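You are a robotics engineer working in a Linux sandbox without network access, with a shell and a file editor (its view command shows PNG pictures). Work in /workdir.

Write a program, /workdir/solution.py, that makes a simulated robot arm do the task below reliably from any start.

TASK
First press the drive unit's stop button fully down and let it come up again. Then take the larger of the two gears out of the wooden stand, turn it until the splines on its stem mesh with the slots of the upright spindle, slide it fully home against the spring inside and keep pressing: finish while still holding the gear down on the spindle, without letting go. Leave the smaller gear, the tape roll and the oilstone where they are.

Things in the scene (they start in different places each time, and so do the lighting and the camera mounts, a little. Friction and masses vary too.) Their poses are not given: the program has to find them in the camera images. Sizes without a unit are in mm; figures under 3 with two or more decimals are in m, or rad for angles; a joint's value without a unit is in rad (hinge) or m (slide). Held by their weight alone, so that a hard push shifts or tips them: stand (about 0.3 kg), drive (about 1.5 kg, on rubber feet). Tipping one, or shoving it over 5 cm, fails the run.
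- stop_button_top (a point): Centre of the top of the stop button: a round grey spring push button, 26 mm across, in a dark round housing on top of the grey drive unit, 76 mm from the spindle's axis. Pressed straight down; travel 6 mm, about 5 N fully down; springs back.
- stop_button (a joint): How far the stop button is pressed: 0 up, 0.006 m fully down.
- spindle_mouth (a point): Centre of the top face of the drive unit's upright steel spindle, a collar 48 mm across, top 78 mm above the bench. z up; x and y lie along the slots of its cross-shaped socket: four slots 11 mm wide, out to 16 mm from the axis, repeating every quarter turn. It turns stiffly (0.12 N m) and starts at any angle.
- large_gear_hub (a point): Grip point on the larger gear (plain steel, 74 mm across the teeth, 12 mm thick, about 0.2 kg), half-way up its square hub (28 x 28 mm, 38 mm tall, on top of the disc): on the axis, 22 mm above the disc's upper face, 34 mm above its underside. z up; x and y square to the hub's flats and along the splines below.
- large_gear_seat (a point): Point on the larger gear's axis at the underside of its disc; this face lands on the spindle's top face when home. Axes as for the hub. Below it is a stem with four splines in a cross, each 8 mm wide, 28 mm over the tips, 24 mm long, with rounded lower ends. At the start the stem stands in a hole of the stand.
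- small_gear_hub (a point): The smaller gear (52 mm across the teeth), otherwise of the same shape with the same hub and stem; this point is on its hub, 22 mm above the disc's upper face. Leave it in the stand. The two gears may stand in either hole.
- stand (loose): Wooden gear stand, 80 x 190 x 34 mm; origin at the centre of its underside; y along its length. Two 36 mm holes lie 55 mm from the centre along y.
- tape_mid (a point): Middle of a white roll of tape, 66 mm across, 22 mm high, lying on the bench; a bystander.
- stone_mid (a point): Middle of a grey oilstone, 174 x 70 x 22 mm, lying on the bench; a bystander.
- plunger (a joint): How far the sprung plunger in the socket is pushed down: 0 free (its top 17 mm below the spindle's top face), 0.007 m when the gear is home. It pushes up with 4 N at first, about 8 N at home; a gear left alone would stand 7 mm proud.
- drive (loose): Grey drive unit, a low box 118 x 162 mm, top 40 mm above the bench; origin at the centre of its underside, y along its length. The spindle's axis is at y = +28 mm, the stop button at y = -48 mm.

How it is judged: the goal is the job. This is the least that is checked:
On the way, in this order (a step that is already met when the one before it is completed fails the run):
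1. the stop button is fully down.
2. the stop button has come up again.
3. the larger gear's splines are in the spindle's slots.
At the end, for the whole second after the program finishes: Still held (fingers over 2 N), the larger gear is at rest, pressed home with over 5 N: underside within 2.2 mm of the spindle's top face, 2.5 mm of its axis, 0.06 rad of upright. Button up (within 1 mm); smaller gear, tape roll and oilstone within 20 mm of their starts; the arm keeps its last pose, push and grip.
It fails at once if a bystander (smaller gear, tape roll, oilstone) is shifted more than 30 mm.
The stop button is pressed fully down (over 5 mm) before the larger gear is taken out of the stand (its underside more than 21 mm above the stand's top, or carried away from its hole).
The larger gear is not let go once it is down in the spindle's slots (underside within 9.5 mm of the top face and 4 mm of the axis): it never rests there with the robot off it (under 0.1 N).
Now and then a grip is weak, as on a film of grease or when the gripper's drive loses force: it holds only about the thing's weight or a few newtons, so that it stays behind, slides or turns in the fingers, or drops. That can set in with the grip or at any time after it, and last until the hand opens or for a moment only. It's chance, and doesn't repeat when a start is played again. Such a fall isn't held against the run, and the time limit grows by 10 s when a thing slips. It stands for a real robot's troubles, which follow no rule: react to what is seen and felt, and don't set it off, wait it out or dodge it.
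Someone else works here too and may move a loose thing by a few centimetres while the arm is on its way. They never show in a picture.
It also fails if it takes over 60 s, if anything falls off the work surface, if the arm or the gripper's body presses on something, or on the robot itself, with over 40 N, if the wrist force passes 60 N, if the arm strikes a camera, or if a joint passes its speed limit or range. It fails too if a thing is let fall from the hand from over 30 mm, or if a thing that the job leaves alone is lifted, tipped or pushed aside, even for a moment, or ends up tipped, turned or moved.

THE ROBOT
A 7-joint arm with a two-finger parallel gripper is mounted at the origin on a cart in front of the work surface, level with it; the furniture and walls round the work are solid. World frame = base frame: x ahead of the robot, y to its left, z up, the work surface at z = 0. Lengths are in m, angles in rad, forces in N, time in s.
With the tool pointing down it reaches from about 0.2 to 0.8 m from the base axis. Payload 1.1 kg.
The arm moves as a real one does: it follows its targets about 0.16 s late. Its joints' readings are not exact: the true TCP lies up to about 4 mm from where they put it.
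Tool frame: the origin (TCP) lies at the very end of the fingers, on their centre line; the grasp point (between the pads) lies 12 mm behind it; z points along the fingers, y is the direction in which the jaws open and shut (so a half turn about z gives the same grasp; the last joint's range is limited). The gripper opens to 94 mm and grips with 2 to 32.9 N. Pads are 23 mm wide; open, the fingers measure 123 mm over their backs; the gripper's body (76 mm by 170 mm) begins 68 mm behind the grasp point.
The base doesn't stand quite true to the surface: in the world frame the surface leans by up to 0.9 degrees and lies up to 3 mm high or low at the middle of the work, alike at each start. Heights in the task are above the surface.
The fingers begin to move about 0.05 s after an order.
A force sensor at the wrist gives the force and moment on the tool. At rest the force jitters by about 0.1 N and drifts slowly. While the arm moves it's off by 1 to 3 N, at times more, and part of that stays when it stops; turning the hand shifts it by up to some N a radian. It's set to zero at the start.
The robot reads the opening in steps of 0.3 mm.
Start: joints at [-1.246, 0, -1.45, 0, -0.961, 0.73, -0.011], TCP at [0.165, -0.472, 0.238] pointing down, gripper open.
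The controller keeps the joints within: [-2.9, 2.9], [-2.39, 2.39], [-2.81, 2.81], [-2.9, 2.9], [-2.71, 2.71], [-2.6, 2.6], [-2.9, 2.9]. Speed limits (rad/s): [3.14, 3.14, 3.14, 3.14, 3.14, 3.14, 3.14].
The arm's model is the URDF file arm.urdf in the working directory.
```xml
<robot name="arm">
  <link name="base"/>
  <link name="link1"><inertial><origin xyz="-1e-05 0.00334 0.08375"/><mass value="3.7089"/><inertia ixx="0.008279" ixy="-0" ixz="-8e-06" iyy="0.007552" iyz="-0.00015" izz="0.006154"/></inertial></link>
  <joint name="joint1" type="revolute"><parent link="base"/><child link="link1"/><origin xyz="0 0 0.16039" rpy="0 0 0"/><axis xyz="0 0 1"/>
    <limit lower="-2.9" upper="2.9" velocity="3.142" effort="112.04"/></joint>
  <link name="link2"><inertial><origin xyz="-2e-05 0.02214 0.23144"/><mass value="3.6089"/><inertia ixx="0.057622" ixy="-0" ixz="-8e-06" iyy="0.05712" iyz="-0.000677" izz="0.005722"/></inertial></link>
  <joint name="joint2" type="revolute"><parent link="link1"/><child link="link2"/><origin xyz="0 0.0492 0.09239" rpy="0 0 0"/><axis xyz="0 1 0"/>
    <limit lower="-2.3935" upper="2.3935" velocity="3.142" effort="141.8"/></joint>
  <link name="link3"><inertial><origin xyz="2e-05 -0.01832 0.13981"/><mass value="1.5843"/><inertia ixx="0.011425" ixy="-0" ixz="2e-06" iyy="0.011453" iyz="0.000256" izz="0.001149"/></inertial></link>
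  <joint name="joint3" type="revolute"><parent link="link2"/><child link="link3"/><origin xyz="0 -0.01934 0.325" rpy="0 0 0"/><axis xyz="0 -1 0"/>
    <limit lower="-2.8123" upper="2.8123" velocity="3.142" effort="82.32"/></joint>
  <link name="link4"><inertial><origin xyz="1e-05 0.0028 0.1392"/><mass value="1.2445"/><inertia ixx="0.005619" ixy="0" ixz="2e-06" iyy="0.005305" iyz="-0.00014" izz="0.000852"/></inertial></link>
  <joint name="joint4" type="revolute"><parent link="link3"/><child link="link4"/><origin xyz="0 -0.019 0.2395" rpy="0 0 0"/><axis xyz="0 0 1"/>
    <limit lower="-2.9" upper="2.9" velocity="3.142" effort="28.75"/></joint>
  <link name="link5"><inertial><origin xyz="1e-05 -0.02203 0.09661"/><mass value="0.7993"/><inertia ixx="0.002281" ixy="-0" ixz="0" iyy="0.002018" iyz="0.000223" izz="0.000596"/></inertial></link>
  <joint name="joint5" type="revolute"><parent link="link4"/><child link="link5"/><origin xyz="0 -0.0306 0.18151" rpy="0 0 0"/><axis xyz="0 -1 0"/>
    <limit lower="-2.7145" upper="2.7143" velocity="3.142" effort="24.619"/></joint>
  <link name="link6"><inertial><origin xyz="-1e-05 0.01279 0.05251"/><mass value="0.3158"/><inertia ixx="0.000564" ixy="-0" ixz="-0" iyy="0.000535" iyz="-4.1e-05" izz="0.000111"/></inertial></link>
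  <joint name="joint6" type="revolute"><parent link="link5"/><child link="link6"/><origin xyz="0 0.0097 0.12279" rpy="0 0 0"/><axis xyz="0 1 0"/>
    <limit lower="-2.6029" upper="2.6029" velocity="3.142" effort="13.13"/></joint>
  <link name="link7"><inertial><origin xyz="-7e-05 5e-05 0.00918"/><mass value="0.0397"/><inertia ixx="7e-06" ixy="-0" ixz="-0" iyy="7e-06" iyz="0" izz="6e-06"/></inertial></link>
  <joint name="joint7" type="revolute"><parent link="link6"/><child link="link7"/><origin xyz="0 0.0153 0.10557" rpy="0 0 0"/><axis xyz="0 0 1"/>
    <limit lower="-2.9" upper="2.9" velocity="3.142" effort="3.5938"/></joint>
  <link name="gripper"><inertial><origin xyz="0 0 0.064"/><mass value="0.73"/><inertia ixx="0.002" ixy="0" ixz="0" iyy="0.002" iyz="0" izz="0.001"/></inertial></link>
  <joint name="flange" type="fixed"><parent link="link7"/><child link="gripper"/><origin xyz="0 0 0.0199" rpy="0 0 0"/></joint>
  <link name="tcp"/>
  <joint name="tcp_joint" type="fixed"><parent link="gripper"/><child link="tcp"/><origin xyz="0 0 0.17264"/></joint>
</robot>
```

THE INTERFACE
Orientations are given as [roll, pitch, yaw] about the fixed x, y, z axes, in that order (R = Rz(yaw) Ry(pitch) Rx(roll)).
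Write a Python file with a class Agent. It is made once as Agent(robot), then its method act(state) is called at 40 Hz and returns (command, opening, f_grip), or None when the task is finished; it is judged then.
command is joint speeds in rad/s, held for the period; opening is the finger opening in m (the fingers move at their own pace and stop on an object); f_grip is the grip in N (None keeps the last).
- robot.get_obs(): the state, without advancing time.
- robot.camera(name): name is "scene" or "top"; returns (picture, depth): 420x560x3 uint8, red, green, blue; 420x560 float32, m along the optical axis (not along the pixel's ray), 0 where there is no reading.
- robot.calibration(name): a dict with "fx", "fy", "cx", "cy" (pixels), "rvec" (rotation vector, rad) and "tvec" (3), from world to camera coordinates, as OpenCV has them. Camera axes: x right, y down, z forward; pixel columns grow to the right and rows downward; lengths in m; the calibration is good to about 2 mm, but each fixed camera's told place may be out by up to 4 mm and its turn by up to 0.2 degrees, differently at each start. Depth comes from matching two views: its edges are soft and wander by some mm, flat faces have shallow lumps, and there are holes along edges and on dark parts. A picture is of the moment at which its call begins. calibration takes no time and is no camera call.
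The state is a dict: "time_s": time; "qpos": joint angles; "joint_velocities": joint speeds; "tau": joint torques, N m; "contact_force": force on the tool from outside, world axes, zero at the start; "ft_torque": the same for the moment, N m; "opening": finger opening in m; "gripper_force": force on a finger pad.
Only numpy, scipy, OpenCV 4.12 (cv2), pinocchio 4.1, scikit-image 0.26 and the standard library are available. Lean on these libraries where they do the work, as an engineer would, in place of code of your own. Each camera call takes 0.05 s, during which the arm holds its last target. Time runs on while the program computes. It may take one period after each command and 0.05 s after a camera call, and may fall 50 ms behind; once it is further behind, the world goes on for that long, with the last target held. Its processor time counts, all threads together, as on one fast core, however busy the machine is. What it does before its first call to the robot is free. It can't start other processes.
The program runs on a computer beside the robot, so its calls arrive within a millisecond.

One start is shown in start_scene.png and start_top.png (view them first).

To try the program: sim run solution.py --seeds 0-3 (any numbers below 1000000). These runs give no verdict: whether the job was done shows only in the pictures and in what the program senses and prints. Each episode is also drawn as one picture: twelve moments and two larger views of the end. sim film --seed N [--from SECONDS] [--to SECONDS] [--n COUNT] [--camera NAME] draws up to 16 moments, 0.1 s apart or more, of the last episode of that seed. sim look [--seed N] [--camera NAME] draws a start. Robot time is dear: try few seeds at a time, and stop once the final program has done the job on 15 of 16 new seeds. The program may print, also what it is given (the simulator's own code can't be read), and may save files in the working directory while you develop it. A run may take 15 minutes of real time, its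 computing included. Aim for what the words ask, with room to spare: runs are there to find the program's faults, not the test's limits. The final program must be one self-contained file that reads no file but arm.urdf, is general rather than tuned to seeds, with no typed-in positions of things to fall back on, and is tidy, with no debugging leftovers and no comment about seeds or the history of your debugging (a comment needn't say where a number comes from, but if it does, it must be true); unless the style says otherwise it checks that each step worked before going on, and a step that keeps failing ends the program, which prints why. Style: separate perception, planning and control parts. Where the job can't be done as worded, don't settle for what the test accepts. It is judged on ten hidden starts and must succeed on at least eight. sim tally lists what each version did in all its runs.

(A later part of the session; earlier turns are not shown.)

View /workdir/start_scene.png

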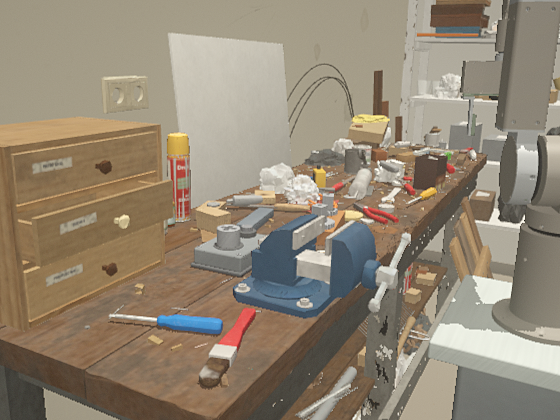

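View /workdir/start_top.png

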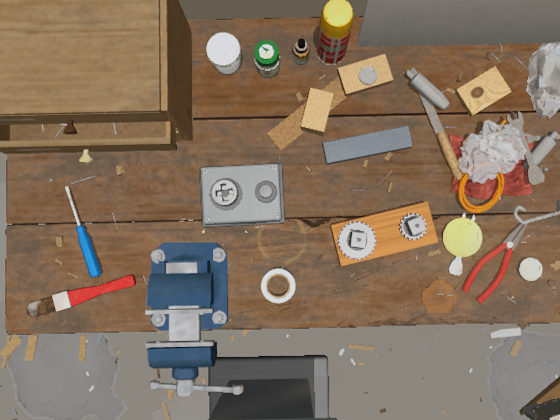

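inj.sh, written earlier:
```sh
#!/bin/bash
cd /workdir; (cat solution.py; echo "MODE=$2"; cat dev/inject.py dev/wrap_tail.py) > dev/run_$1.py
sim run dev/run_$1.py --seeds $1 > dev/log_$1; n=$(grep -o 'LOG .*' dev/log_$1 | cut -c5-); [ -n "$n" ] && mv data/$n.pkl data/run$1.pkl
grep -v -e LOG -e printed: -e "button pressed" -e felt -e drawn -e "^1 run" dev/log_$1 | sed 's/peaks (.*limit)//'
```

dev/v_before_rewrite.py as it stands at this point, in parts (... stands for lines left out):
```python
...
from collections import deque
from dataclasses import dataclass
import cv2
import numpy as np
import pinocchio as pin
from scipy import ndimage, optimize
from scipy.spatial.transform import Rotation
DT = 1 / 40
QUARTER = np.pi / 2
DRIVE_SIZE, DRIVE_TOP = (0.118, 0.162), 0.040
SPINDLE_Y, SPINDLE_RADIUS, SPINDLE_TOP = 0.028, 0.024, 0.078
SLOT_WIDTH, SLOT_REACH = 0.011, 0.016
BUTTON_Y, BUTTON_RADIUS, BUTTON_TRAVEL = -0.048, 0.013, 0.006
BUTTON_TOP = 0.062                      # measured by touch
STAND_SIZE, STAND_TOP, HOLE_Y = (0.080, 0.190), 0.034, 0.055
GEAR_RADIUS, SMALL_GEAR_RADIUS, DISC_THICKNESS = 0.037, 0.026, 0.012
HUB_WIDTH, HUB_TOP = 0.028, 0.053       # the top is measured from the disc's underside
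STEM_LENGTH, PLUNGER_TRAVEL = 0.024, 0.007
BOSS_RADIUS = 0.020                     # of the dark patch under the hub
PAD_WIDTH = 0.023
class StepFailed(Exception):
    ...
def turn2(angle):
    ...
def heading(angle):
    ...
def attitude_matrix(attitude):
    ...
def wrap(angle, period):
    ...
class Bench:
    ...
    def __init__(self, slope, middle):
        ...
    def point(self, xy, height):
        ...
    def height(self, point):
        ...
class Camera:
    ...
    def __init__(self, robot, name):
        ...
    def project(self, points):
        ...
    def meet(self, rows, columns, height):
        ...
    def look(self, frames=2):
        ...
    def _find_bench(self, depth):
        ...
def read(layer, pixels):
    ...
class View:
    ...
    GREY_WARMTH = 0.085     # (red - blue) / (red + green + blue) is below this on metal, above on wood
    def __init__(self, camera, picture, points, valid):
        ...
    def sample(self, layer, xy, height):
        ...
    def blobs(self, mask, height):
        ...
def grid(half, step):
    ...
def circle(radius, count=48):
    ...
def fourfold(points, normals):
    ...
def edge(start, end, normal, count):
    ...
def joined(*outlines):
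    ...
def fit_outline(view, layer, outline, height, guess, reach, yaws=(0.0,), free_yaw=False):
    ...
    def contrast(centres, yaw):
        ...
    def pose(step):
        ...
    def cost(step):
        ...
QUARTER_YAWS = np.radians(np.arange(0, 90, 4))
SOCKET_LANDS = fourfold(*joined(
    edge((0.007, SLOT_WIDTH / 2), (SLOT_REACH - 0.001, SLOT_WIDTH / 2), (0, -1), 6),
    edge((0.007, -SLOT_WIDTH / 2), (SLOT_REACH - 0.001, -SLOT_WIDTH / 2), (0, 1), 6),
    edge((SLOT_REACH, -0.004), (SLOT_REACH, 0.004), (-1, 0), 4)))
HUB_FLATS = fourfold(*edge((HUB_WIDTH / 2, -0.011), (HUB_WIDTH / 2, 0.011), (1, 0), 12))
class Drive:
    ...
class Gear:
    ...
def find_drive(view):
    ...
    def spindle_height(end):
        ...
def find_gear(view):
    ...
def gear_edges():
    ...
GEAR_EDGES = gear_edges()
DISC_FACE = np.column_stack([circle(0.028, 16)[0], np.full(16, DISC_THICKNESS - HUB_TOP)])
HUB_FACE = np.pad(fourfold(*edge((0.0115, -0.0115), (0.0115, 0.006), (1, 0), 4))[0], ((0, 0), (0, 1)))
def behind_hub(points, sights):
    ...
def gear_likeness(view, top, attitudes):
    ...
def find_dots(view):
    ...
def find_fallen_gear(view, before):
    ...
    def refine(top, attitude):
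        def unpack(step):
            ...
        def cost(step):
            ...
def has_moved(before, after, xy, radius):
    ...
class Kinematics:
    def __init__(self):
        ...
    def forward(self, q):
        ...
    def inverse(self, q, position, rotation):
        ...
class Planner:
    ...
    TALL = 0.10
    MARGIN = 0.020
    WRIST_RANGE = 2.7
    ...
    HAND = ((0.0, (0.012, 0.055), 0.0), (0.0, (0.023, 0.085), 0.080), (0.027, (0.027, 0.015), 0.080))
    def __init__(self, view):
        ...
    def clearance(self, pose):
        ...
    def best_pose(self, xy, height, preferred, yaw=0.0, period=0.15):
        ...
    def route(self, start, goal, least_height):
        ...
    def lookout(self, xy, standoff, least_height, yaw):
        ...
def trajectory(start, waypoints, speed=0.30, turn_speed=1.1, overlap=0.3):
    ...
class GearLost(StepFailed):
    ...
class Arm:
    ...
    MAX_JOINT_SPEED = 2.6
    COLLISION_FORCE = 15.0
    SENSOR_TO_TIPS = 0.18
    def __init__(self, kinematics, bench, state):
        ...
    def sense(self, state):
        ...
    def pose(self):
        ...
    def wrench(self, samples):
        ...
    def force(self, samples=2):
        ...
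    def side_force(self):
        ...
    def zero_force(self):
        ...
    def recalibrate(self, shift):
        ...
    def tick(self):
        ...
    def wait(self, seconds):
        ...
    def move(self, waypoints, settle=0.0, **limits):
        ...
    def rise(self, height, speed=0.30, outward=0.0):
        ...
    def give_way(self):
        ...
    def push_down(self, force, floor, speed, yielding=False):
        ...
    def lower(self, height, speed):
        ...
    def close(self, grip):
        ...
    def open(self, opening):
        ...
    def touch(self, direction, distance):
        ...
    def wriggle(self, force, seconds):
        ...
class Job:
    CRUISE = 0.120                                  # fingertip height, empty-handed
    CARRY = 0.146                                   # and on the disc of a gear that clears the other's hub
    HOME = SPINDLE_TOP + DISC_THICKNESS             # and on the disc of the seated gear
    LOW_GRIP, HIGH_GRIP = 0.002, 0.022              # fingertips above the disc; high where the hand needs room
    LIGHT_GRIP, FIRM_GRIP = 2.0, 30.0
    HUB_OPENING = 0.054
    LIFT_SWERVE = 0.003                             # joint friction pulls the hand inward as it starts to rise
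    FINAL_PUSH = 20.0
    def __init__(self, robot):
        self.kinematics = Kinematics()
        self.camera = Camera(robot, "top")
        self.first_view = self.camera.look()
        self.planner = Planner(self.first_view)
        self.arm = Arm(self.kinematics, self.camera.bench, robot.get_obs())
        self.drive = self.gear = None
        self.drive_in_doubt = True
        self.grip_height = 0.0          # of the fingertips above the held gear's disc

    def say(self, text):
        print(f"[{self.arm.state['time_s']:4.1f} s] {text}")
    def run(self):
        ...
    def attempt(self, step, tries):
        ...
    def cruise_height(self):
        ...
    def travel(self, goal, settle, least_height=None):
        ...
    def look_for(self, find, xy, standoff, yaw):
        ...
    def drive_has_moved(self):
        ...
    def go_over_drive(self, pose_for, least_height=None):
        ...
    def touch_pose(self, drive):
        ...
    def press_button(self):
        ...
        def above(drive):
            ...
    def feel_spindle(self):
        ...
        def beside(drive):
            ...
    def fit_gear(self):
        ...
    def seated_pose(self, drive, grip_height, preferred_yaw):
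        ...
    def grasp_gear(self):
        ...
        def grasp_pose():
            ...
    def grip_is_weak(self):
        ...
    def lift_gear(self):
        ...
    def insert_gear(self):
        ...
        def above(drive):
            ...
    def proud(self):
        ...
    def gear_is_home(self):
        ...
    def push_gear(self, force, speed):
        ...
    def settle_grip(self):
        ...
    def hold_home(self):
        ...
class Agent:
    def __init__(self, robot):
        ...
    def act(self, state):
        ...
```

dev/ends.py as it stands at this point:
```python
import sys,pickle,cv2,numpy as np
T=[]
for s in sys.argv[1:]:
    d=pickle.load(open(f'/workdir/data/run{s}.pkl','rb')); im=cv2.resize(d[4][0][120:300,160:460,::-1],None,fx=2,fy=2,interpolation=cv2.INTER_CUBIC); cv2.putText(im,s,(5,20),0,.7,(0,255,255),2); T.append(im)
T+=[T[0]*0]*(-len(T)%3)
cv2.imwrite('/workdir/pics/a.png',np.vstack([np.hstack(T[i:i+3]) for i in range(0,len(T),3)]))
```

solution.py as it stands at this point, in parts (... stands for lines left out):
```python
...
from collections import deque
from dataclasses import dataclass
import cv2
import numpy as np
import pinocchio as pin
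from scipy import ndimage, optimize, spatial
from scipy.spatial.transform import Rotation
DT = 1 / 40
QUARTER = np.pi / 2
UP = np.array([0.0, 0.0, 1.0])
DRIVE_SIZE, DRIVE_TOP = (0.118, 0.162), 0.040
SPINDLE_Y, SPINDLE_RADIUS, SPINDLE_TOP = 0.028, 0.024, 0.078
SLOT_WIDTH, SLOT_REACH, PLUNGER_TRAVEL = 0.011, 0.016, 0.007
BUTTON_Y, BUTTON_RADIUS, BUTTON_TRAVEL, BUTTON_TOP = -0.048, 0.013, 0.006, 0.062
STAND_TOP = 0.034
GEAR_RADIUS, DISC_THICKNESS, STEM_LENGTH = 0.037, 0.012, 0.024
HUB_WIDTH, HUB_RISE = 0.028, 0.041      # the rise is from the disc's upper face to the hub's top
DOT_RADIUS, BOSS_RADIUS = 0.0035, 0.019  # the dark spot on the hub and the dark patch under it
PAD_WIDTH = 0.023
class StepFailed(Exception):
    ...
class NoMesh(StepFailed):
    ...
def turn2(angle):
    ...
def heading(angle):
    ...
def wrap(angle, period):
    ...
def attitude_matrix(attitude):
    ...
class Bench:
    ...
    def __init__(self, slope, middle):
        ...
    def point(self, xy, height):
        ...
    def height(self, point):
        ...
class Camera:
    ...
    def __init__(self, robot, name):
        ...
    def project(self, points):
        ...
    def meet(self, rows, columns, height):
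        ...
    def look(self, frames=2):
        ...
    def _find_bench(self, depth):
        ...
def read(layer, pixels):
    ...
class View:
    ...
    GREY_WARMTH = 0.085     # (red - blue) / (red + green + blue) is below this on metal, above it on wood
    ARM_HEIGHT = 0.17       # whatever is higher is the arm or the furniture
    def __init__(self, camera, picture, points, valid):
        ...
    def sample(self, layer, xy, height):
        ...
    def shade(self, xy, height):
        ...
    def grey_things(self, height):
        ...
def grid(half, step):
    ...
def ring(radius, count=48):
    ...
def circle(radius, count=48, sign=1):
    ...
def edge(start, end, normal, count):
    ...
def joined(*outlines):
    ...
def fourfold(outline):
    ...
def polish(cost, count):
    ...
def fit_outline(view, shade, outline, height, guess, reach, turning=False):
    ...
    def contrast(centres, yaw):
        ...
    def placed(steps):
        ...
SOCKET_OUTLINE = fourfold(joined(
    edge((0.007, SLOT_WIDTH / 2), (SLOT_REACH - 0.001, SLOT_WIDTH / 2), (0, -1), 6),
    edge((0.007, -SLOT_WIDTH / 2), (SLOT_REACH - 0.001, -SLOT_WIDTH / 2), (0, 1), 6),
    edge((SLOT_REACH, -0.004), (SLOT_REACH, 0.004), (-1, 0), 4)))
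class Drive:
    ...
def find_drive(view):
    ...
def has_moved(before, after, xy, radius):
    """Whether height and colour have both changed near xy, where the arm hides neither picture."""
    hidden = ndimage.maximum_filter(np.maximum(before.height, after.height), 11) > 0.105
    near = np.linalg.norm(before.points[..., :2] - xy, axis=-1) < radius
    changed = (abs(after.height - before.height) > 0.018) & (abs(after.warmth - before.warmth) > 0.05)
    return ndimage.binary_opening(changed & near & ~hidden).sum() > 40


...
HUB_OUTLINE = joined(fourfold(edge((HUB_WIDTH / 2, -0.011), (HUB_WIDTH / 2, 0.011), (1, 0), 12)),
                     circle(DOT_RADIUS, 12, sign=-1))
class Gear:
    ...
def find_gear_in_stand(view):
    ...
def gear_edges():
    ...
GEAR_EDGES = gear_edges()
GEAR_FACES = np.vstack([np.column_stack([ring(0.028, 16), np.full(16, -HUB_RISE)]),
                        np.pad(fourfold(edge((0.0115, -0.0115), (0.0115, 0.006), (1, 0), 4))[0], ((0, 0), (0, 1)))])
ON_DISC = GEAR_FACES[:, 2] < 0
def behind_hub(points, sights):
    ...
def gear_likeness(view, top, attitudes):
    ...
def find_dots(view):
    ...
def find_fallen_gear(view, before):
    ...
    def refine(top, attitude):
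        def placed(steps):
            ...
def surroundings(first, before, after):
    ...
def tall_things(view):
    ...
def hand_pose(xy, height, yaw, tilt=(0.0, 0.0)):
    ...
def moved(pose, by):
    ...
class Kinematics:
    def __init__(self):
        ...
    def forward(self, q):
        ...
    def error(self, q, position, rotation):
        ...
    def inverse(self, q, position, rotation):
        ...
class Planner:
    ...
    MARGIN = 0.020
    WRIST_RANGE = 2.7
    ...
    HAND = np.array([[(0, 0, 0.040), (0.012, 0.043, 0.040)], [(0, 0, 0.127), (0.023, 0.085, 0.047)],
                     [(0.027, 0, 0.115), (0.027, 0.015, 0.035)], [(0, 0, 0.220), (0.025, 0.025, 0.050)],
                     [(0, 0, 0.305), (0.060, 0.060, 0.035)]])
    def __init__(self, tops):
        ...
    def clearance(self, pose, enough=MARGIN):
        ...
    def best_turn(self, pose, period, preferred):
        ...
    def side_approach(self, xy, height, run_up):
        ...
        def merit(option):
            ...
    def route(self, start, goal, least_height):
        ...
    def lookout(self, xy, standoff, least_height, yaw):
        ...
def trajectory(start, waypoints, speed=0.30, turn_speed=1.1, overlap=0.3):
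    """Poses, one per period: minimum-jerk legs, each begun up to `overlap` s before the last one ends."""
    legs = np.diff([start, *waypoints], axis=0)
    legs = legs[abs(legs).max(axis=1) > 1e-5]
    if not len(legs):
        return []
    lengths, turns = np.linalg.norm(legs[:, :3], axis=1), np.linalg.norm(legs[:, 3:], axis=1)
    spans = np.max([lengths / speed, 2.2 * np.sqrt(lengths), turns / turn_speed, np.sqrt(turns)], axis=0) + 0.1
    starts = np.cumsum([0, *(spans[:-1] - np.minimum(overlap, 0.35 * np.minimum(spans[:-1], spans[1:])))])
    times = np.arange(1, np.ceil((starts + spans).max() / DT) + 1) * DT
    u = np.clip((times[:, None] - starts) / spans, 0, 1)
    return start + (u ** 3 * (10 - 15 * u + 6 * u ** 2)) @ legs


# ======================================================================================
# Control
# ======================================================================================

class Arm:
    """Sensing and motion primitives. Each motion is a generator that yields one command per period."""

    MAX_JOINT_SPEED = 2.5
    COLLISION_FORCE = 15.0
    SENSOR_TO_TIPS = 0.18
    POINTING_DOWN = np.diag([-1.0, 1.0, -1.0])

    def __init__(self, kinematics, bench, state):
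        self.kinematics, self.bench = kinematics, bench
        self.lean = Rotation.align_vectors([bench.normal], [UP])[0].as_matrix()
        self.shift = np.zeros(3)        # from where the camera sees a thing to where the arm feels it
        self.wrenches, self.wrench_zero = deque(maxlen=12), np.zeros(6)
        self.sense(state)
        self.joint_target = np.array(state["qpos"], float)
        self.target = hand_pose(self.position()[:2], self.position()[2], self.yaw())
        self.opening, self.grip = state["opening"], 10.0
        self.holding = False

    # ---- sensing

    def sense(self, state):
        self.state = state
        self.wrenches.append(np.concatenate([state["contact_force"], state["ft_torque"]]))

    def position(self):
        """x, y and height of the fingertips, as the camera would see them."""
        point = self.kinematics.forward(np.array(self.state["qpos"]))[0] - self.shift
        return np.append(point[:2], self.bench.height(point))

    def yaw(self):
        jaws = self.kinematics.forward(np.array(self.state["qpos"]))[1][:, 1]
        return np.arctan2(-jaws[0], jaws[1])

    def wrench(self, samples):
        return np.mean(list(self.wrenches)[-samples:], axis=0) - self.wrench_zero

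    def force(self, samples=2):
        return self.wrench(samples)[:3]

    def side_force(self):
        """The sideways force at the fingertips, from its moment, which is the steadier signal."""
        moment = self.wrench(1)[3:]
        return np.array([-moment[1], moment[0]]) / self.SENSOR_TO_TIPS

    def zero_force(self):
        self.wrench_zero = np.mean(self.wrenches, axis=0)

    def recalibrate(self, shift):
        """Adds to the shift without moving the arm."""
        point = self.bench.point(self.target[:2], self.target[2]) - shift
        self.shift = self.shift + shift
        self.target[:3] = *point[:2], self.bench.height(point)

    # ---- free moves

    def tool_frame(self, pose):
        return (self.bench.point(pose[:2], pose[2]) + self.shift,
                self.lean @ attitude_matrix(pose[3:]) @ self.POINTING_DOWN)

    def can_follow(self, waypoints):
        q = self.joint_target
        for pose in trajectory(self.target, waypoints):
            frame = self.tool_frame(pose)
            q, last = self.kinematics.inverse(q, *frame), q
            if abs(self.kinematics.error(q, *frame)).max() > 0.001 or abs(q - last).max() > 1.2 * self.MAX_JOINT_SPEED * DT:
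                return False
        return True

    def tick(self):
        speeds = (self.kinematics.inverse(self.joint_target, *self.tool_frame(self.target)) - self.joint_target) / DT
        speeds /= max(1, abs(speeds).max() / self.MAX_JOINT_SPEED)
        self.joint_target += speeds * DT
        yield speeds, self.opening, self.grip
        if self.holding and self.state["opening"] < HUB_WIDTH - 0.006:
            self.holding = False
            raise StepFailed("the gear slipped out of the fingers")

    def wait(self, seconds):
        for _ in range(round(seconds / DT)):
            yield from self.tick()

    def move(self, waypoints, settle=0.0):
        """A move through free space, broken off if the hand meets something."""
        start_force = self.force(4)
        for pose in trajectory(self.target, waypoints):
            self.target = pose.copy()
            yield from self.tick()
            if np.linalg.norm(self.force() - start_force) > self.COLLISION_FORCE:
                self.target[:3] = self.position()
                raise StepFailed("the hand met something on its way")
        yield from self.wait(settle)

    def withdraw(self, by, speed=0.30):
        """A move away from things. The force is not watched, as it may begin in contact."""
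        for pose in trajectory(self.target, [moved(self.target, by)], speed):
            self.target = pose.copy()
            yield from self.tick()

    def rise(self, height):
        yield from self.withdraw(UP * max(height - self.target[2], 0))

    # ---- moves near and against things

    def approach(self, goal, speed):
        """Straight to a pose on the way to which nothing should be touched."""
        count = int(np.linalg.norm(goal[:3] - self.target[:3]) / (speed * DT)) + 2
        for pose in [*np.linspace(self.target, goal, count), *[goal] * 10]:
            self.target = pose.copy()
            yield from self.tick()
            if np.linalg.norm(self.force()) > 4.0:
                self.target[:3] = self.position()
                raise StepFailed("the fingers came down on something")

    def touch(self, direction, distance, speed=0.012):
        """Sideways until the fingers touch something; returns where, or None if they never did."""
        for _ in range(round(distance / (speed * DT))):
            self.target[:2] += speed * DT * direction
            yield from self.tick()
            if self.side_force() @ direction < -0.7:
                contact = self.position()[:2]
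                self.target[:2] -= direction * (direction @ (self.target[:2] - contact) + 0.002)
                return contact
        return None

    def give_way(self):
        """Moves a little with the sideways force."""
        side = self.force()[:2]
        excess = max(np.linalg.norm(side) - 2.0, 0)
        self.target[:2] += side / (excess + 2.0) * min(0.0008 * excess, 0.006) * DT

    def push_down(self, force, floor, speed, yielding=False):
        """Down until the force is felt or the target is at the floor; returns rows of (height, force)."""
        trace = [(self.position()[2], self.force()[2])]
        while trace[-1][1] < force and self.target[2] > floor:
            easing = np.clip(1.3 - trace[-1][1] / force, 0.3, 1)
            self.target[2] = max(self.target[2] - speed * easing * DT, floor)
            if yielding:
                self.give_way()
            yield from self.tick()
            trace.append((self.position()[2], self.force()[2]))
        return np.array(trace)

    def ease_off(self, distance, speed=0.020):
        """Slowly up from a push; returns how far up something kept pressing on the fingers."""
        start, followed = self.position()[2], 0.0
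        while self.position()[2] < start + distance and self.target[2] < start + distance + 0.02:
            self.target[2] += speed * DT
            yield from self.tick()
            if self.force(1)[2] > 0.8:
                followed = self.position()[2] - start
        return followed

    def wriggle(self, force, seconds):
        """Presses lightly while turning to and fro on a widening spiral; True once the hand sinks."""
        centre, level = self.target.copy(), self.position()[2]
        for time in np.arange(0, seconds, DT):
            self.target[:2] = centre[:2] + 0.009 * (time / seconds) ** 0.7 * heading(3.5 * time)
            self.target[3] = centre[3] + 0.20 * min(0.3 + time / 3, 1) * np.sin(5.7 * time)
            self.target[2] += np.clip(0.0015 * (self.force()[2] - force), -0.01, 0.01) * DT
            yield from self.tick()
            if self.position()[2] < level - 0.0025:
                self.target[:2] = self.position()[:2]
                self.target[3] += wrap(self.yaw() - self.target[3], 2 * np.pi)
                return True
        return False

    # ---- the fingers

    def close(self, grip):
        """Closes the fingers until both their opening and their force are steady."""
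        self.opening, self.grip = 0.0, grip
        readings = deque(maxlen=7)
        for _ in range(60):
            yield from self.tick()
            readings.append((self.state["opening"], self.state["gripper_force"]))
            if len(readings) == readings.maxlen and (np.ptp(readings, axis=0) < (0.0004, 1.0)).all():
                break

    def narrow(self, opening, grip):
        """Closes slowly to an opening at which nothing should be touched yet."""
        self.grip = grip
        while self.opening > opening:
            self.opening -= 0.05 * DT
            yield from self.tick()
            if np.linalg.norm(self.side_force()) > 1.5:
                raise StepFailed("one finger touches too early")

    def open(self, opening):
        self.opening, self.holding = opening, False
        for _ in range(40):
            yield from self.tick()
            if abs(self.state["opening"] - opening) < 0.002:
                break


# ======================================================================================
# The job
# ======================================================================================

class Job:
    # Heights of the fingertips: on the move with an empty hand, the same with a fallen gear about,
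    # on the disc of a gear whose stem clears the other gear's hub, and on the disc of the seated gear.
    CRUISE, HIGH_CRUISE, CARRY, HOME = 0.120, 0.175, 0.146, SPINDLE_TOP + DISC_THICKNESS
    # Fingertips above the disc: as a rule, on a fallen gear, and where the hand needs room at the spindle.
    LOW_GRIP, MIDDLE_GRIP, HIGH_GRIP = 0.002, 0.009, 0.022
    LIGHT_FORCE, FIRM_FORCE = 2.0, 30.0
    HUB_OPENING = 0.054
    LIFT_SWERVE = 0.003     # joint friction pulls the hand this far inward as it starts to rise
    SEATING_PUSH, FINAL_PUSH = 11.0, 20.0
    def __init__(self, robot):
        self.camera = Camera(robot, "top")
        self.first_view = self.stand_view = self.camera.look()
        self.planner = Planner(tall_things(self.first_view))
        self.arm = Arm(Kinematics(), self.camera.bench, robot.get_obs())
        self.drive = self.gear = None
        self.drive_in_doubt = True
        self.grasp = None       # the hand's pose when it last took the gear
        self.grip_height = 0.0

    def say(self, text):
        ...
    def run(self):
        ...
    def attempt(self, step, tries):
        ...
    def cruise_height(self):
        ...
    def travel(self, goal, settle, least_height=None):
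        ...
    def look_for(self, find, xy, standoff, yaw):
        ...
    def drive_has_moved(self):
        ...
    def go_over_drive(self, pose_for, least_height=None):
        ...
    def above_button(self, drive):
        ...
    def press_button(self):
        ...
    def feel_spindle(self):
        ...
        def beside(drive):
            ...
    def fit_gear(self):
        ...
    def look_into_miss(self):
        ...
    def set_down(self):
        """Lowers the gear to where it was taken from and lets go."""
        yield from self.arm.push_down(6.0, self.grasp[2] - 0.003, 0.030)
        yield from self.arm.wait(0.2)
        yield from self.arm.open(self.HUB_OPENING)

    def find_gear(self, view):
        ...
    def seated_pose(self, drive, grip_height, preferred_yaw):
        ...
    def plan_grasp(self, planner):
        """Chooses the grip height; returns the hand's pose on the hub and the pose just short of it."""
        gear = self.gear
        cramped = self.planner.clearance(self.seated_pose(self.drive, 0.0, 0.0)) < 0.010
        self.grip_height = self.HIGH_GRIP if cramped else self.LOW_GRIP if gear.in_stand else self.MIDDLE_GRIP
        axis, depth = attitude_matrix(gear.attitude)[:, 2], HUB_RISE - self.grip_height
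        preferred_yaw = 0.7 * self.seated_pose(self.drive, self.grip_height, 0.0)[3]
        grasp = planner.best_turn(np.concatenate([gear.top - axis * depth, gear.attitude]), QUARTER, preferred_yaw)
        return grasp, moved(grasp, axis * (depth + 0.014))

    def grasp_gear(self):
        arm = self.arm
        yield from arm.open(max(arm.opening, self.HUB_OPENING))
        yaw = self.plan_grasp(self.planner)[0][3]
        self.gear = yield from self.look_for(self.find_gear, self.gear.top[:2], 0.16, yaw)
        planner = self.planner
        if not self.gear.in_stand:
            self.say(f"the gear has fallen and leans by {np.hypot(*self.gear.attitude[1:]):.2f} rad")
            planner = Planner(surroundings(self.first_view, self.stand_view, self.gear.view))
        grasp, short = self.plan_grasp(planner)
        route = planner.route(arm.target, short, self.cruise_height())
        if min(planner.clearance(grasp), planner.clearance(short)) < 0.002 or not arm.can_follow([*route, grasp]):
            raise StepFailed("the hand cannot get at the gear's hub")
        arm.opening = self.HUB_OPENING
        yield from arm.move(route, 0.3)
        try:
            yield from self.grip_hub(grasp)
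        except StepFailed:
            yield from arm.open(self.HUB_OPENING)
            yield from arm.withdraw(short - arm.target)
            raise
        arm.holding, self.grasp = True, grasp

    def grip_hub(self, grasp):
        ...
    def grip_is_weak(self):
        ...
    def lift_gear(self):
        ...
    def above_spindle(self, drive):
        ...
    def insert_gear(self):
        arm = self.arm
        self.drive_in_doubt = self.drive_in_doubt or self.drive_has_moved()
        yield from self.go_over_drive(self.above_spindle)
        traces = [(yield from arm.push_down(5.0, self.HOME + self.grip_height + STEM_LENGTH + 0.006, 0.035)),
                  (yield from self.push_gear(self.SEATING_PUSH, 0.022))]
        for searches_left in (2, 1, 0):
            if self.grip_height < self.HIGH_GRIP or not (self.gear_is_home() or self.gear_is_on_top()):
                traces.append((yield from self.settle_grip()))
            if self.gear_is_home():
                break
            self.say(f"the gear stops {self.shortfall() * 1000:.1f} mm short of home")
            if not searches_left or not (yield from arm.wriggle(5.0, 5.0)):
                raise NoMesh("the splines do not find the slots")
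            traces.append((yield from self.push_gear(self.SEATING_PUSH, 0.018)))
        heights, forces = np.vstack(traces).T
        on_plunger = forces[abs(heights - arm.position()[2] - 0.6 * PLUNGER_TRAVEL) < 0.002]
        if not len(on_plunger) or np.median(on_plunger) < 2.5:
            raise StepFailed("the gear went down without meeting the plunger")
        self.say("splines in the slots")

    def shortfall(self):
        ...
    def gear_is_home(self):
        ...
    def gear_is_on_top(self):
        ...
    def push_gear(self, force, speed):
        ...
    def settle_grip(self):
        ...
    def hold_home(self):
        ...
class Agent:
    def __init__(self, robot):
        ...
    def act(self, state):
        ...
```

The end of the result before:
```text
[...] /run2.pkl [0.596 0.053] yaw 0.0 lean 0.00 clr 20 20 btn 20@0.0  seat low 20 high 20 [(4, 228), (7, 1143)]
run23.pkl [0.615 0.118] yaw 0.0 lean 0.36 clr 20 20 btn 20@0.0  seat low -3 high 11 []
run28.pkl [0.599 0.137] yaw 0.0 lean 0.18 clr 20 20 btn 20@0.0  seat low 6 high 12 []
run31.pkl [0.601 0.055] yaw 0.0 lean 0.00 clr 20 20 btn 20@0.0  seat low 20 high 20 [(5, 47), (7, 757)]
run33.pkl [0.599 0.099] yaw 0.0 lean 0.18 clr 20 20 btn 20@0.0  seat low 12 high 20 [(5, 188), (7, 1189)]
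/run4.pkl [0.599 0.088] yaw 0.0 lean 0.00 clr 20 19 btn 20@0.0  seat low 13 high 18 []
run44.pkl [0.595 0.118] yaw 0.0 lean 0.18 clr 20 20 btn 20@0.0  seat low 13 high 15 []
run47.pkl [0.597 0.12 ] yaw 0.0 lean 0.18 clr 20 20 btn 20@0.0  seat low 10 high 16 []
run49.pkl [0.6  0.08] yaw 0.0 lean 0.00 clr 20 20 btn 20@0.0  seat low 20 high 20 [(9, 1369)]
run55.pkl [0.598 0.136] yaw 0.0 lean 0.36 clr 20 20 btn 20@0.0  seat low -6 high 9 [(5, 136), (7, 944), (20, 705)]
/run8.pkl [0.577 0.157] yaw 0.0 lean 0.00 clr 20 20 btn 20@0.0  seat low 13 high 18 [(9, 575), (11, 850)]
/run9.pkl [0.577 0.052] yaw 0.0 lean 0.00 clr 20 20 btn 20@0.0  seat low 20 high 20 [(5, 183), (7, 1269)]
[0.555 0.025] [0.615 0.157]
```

```bash
cd /workdir; python - <<'E'
exec(open('dev/ed.py').read())
rep("near & ~hidden).sum() > 40","near & ~hidden).sum() > 15")
rep("push_down(6.0, self.grasp[2] - 0.003, 0.030)","push_down(6.0, self.gear.top[2] - HUB_RISE - 0.003, 0.030)")
save()
E
dev/inj.sh 55 "('none',)"; dev/inj.sh 23 "('none',)"; dev/inj.sh 54 "('stand',(.017,.003))"; dev/inj.sh 53 "('loose',1.45,.07)"; dev/inj.sh 56 "('loose',2.9,.06)"; dev/inj.sh 57 "('loose',3.8,.3)"; python dev/audit.py 55 23 54 53 56 57 | cut -c1-200
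```

```text
seed 55: ran (33.0 s, 0.07 s of it while the program computed)
  : {'wrist_N': 20.99, 'joint_speed': 0.48}; upsets: ['drive was moved 21 mm at 3.5 s']
    MODE ('none',)
    [ 4.8 s] the drive has been moved
    [26.3 s] gear lifted
    [31.0 s] splines in the slots
    [31.6 s] gear home, held down with 21 N
    END short 2.0 gh 22 F [-9.5 -0.7 20.8] grip 30 xy [-0.8  0.4] shift [7.1 2.7 2.2]
seed 23: ran (28.17 s, 0.05 s of it while the program computed)
  : {'wrist_N': 19.16, 'joint_speed': 0.53}; upsets: ['drive was moved 27 mm at 2.4 s']
    MODE ('none',)
    [21.5 s] gear lifted
    [26.2 s] splines in the slots
    [26.8 s] gear home, held down with 20 N
    END short 1.7 gh 22 F [-8.2 -1.6 19.9] grip 30 xy [-0.1  0.4] shift [0.4 5.2 1.9]
seed 54: ran (55.58 s, 0.12 s of it while the program computed)
  : {'wrist_N': 18.82, 'joint_speed': 0.47}; upsets: ['drive was moved 30 mm at 3.5 s']
    MODE ('stand', (0.017, 0.003))
    [ 9.6 s] the drive has been moved
    [25.4 s] gear lifted
    [29.4 s] the gear stops 24.2 mm short of home
    [40.3 s] fit_gear: the splines do not find the slots; trying again
    [48.2 s] gear lifted
    [53.3 s] splines in the slots
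    [54.2 s] gear home, held down with 20 N
    END short 0.9 gh 0 F [-4.7 -2.5 20.4] grip 33 xy [1.1 0.4] shift [-2.   6.2  1.8]
seed 53: ran (41.19 s, 0.07 s of it while the program computed)
  : {'wrist_N': 17.52, 'joint_speed': 0.6}
    MODE ('loose', 1.45, 0.07)
    [25.3 s] fit_gear: the grip went weak, so the gear was set down; trying again
    [33.7 s] gear lifted
    [38.7 s] splines in the slots
    [39.8 s] gear home, held down with 19 N
    END short 0.3 gh 0 F [-3.7 -0.2 19.4] grip 35 xy [2.2 0.2] shift [2.7 5.6 1.8]
seed 56: ran (29.7 s, 0.07 s of it while the program computed)
  : {'wrist_N': 17.93, 'joint_speed': 0.61}
    MODE ('loose', 2.9, 0.06)
    [21.8 s] gear lifted
    [27.3 s] splines in the slots
    [28.3 s] gear home, held down with 19 N
    END short 0.5 gh 0 F [-3.8  0.5 18.5] grip 37 xy [ 1.2 -0.1] shift [0.5 5.7 1.8]
seed 57: ran (31.4 s, 0.15 s of it while the program computed)
  : {'wrist_N': 19.25, 'joint_speed': 0.47}
    MODE ('loose', 3.8, 0.3)
    [22.0 s] gear lifted
    [28.9 s] splines in the slots
    [30.0 s] gear home, held down with 19 N
    END short 0.5 gh 0 F [-3.7  0.8 19. ] grip 32 xy [0.8 0.3] shift [0.2 2.9 2.1]
55 free dM 0.17@27.2 touch 4.2N entry side 0.8 z 0.4 {'small': (array([-0. ,  0.3]), 0.4), 'tape': (array([0., 0.]), 0.0)}
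23 free dM 0.16@22.5 touch 4.7N entry side 0.5 z -0.1 {'small': (array([-0.3,  0.6]), -2.4), 'tape': (array([0., 0.]), 0.0), 'stone': (array([0., 0.]), 0.0)}
54 free dM 0.18@35.5 touch 3.5N entry side 2.5 z 6.1 {'small': (array([-0.3,  8.7]), -1.1), 'tape': (array([0., 0.]), 0.0)}
53 free dM 0.10@34.7 touch 4.6N entry side 1.2 z 4.4 {'small': (array([0., 0.]), 0.0), 'tape': (array([ 0., -0.]), 0.0), 'stone': (array([0., 0.]), 0.0)}
56 free dM 0.12@22.2 touch 3.0N entry side 3.8 z 15.5 {'small': (array([0. , 0.1]), -0.6), 'tape': (array([0., 0.]), 0.0)}
57 free dM 0.12@23.7 touch 2.9N entry side 2.2 z 5.2 {'small': (array([ 0., -0.]), -0.1), 'tape': (array([0., 0.]), 0.0), 'stone': (array([ 0.1, -0.1]), -0.1)}
```

```bash
cd /workdir; python - <<'E'
exec(open('dev/ed.py').read())
rep("""        cramped = self.planner.clearance(self.seated_pose(self.drive, 0.0, 0.0)) < 0.010
        self.grip_height = self.HIGH_GRIP if cramped else""","""        self.cramped = self.planner.clearance(self.seated_pose(self.drive, 0.0, 0.0)) < 0.010
        self.grip_height = self.HIGH_GRIP if self.cramped else""")
rep("        self.grip_height = 0.0\n\n    def say","        self.grip_height = 0.0  # of the fingertips above the held gear's disc\n        self.cramped = False    # whether the hand has to keep high at the spindle\n\n    def say")
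rep("if self.grip_height < self.HIGH_GRIP or not (self.gear_is_home() or self.gear_is_on_top()):","if not (self.cramped and (self.gear_is_home() or self.gear_is_on_top())):")
rep("        arm.holding, self.grasp = True, grasp\n","        arm.holding, self.grasp = True, grasp\n        self.grip_height += arm.position()[2] - grasp[2]\n")
rep("pulls the hand this far inward","pulls the hand about this far inward")
save()
E
python -m pyflakes solution.py 2>/dev/null; python -c "import ast;ast.parse(open('/workdir/solution.py').read())"; awk 'length>124' solution.py; wc -l solution.py; md5sum solution.py
sim run solution.py --seeds 1000-1007 | tee dev/final1.log | grep -v -e printed: -e drawn | sed 's/peaks (.*limit)//'
```

```text
1038 solution.py
13a20c7bcfbd45cd2b56679fcc424d06  solution.py
seed 1000: ran (29.67 s, 0.1 s of it while the program computed)
  : {'wrist_N': 20.88, 'joint_speed': 0.48}; upsets: ['drive was moved 30 mm at 2.2 s']
    [ 7.6 s] button pressed 6.4 mm and up again
    [13.9 s] spindle felt 2.2 mm from where it was seen
    [21.9 s] gear lifted
    [27.6 s] splines in the slots
    [28.4 s] gear home, held down with 22 N
seed 1001: ran (32.94 s, 0.14 s of it while the program computed)
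  : {'wrist_N': 19.1, 'joint_speed': 0.76}; upsets: ['drive was moved 31 mm at 3.3 s']
    [ 4.6 s] the drive has been moved
    [11.3 s] button pressed 6.2 mm and up again
    [17.7 s] spindle felt 8.1 mm from where it was seen
    [25.5 s] gear lifted
    [30.7 s] splines in the slots
    [31.6 s] gear home, held down with 20 N
seed 1002: ran (28.78 s, 0.16 s of it while the program computed)
  : {'wrist_N': 20.04, 'joint_speed': 0.47}
    [ 7.6 s] button pressed 6.2 mm and up again
    [13.9 s] spindle felt 6.1 mm from where it was seen
    [21.5 s] gear lifted
    [26.6 s] splines in the slots
    [27.5 s] gear home, held down with 21 N
seed 1003: ran (29.74 s, 0.17 s of it while the program computed)
  : {'wrist_N': 20.51, 'joint_speed': 0.47}; upsets: ['drive was moved 34 mm at 2.8 s']
    [ 8.2 s] button pressed 6.3 mm and up again
    [14.7 s] spindle felt 1.6 mm from where it was seen
    [22.4 s] gear lifted
    [27.6 s] splines in the slots
    [28.4 s] gear home, held down with 22 N
seed 1004: ran (29.64 s, 0.07 s of it while the program computed)
  : {'wrist_N': 20.09, 'joint_speed': 0.46}; upsets: ['drive was moved 32 mm at 2.5 s']
    [ 7.6 s] button pressed 6.0 mm and up again
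    [14.2 s] spindle felt 7.8 mm from where it was seen
    [22.0 s] gear lifted
    [27.3 s] splines in the slots
    [28.3 s] gear home, held down with 19 N
seed 1005: ran (30.63 s, 0.06 s of it while the program computed)
  : {'wrist_N': 20.8, 'joint_speed': 0.6}
    [ 7.7 s] button pressed 6.4 mm and up again
    [14.3 s] spindle felt 9.8 mm from where it was seen
    [22.7 s] gear lifted
    [28.2 s] splines in the slots
    [29.3 s] gear home, held down with 22 N
seed 1006: ran (33.93 s, 0.15 s of it while the program computed)
  : {'wrist_N': 19.68, 'joint_speed': 0.51}; upsets: ['drive was moved 27 mm at 3.4 s']
    [ 4.7 s] the drive has been moved
    [11.9 s] button pressed 6.1 mm and up again
    [18.6 s] spindle felt 3.7 mm from where it was seen
    [26.4 s] gear lifted
    [31.7 s] splines in the slots
    [32.6 s] gear home, held down with 21 N
seed 1007: ran (29.67 s, 0.09 s of it while the program computed)
  : {'wrist_N': 20.49, 'joint_speed': 0.48}; upsets: ['drive was moved 19 mm at 2.3 s']
    [ 7.6 s] button pressed 6.0 mm and up again
    [14.1 s] spindle felt 5.2 mm from where it was seen
    [21.9 s] gear lifted
    [27.5 s] splines in the slots
    [28.4 s] gear home, held down with 21 N
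8 run
```

```bash
cd /workdir; sim run solution.py --seeds 1008-1015 | tee dev/final2.log | grep -v -e printed: -e drawn | sed 's/peaks (.*limit)//'
python - <<'E'
import re,cv2,numpy as np
fs=re.findall(r'picture: (\S+)',open('/workdir/dev/final1.log').read()+open('/workdir/dev/final2.log').read())
T=[]
for f in fs:
    im=cv2.imread(f); t=np.hstack([im[790:1030,110:480],im[800:1040,740:940]]); cv2.putText(t,f[-8:-4],(4,18),0,.6,(0,255,255),2); T.append(t)
T+=[T[0]*0]*2
cv2.imwrite('/workdir/pics/a.png',np.vstack([np.hstack(T[i:i+3]) for i in range(0,18,3)]))
E
```

View /workdir/pics/a.png

```text
seed 1008: ran (29.06 s, 0.08 s of it while the program computed)
  : {'wrist_N': 19.97, 'joint_speed': 0.47}; upsets: ['drive was moved 19 mm at 2.4 s']
    [ 7.6 s] button pressed 6.2 mm and up again
    [13.7 s] spindle felt 3.6 mm from where it was seen
    [21.6 s] gear lifted
    [26.9 s] splines in the slots
    [27.8 s] gear home, held down with 21 N
seed 1009: ran (28.98 s, 0.08 s of it while the program computed)
  : {'wrist_N': 20.18, 'joint_speed': 0.47}; upsets: ['drive was moved 32 mm at 2.6 s']
    [ 7.6 s] button pressed 6.3 mm and up again
    [14.0 s] spindle felt 5.5 mm from where it was seen
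    [21.6 s] gear lifted
    [26.8 s] splines in the slots
    [27.7 s] gear home, held down with 21 N
seed 1010: ran (30.27 s, 0.09 s of it while the program computed)
  : {'wrist_N': 18.25, 'joint_speed': 0.74}
    [ 7.7 s] button pressed 6.4 mm and up again
    [14.5 s] spindle felt 6.3 mm from where it was seen
    [22.3 s] gear lifted
    [27.9 s] splines in the slots
    [29.0 s] gear home, held down with 19 N
seed 1011: ran (33.61 s, 0.08 s of it while the program computed)
  : {'wrist_N': 19.81, 'joint_speed': 0.48}; upsets: ['drive was moved 32 mm at 4.0 s']
    [ 5.3 s] the drive has been moved
    [12.4 s] button pressed 6.4 mm and up again
    [18.4 s] spindle felt 3.9 mm from where it was seen
    [26.2 s] gear lifted
    [31.3 s] splines in the slots
    [32.3 s] gear home, held down with 21 N
seed 1012: ran (29.52 s, 0.09 s of it while the program computed)
  : {'wrist_N': 20.26, 'joint_speed': 0.63}
    [ 7.7 s] button pressed 6.2 mm and up again
    [13.9 s] spindle felt 4.0 mm from where it was seen
    [21.8 s] gear lifted
    [27.3 s] splines in the slots
    [28.2 s] gear home, held down with 21 N
seed 1013: ran (34.21 s, 0.06 s of it while the program computed)
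  : {'wrist_N': 19.62, 'joint_speed': 0.45}; upsets: ['drive was moved 30 mm at 3.6 s']
    [ 5.0 s] the drive has been moved
    [12.0 s] button pressed 6.3 mm and up again
    [18.7 s] spindle felt 4.2 mm from where it was seen
    [26.5 s] gear lifted
    [32.0 s] splines in the slots
    [32.9 s] gear home, held down with 21 N
seed 1014: ran (30.17 s, 0.07 s of it while the program computed)
  : {'wrist_N': 19.03, 'joint_speed': 0.54}
    [ 7.7 s] button pressed 6.4 mm and up again
    [14.4 s] spindle felt 3.8 mm from where it was seen
    [22.3 s] gear lifted
    [27.8 s] splines in the slots
    [28.9 s] gear home, held down with 18 N
seed 1015: ran (40.7 s, 0.07 s of it while the program computed)
  : {'wrist_N': 19.96, 'joint_speed': 0.7}; upsets: ['drive was moved 29 mm at 3.3 s']
    [ 4.7 s] the drive has been moved
    [11.7 s] button pressed 6.2 mm and up again
    [18.7 s] spindle felt 7.2 mm from where it was seen
    [25.9 s] fit_gear: the grip is weak (13 N); trying again
    [33.2 s] gear lifted
    [38.5 s] splines in the slots
    [39.4 s] gear home, held down with 21 N
8 run
```

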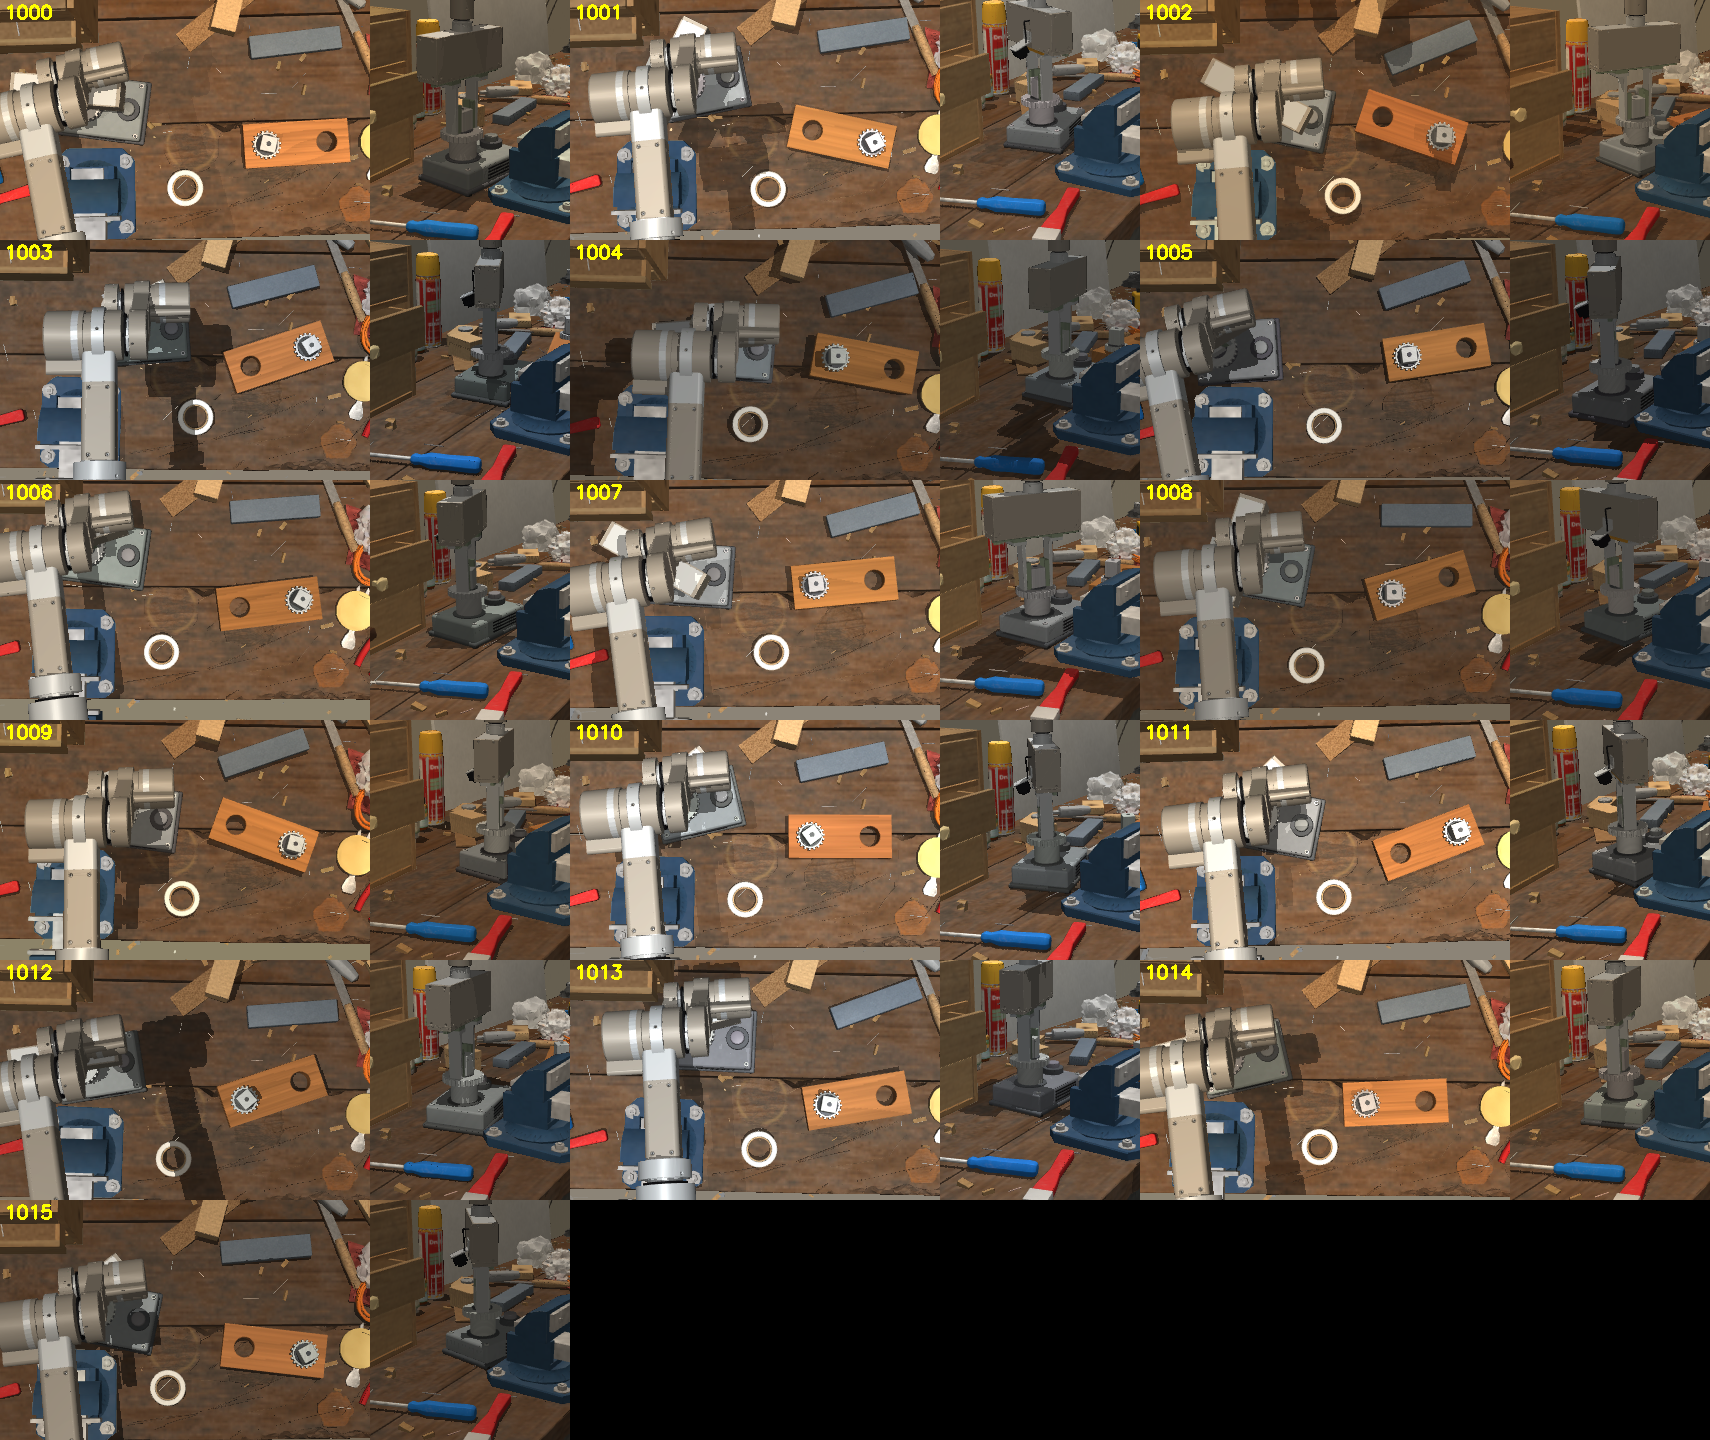

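```bash
cd /workdir; md5sum solution.py; grep -n -i -E "seed|dbg|debug|pickle|open\(.*[\"']|TODO" solution.py; grep -c "drive was moved" dev/final1.log dev/final2.log; sim tally | tail -8; rm -rf __pycache__
```

```text
13a20c7bcfbd45cd2b56679fcc424d06  solution.py
dev/final1.log:6
dev/final2.log:5
version 16, dev/run_54.py: 1 runs, on seeds 54; peak wrist force 18 N, highest fall 0 mm, largest shift of a thing to be left alone 0 mm
version 17, dev/run_55.py: 1 runs, on seeds 55; peak wrist force 21 N, highest fall 5 mm, largest shift of a thing to be left alone 5 mm
version 18, dev/run_23.py: 2 runs, on seeds 23,55; peak wrist force 21 N, highest fall 0 mm, largest shift of a thing to be left alone 2 mm
version 19, dev/run_54.py: 1 runs, on seeds 54; peak wrist force 19 N, highest fall 0 mm, largest shift of a thing to be left alone 12 mm
version 20, dev/run_53.py: 1 runs, on seeds 53; peak wrist force 18 N, highest fall 7 mm, largest shift of a thing to be left alone 0 mm
version 21, dev/run_56.py: 1 runs, on seeds 56; peak wrist force 18 N, highest fall 0 mm, largest shift of a thing to be left alone 0 mm
version 22, dev/run_57.py: 1 runs, on seeds 57; peak wrist force 19 N, highest fall 10 mm, largest shift of a thing to be left alone 0 mm
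version 23, solution.py as it stands: 16 runs, on seeds 1000-1015; peak wrist force 21 N, highest fall 0 mm, largest shift of a thing to be left alone 1 mm
```

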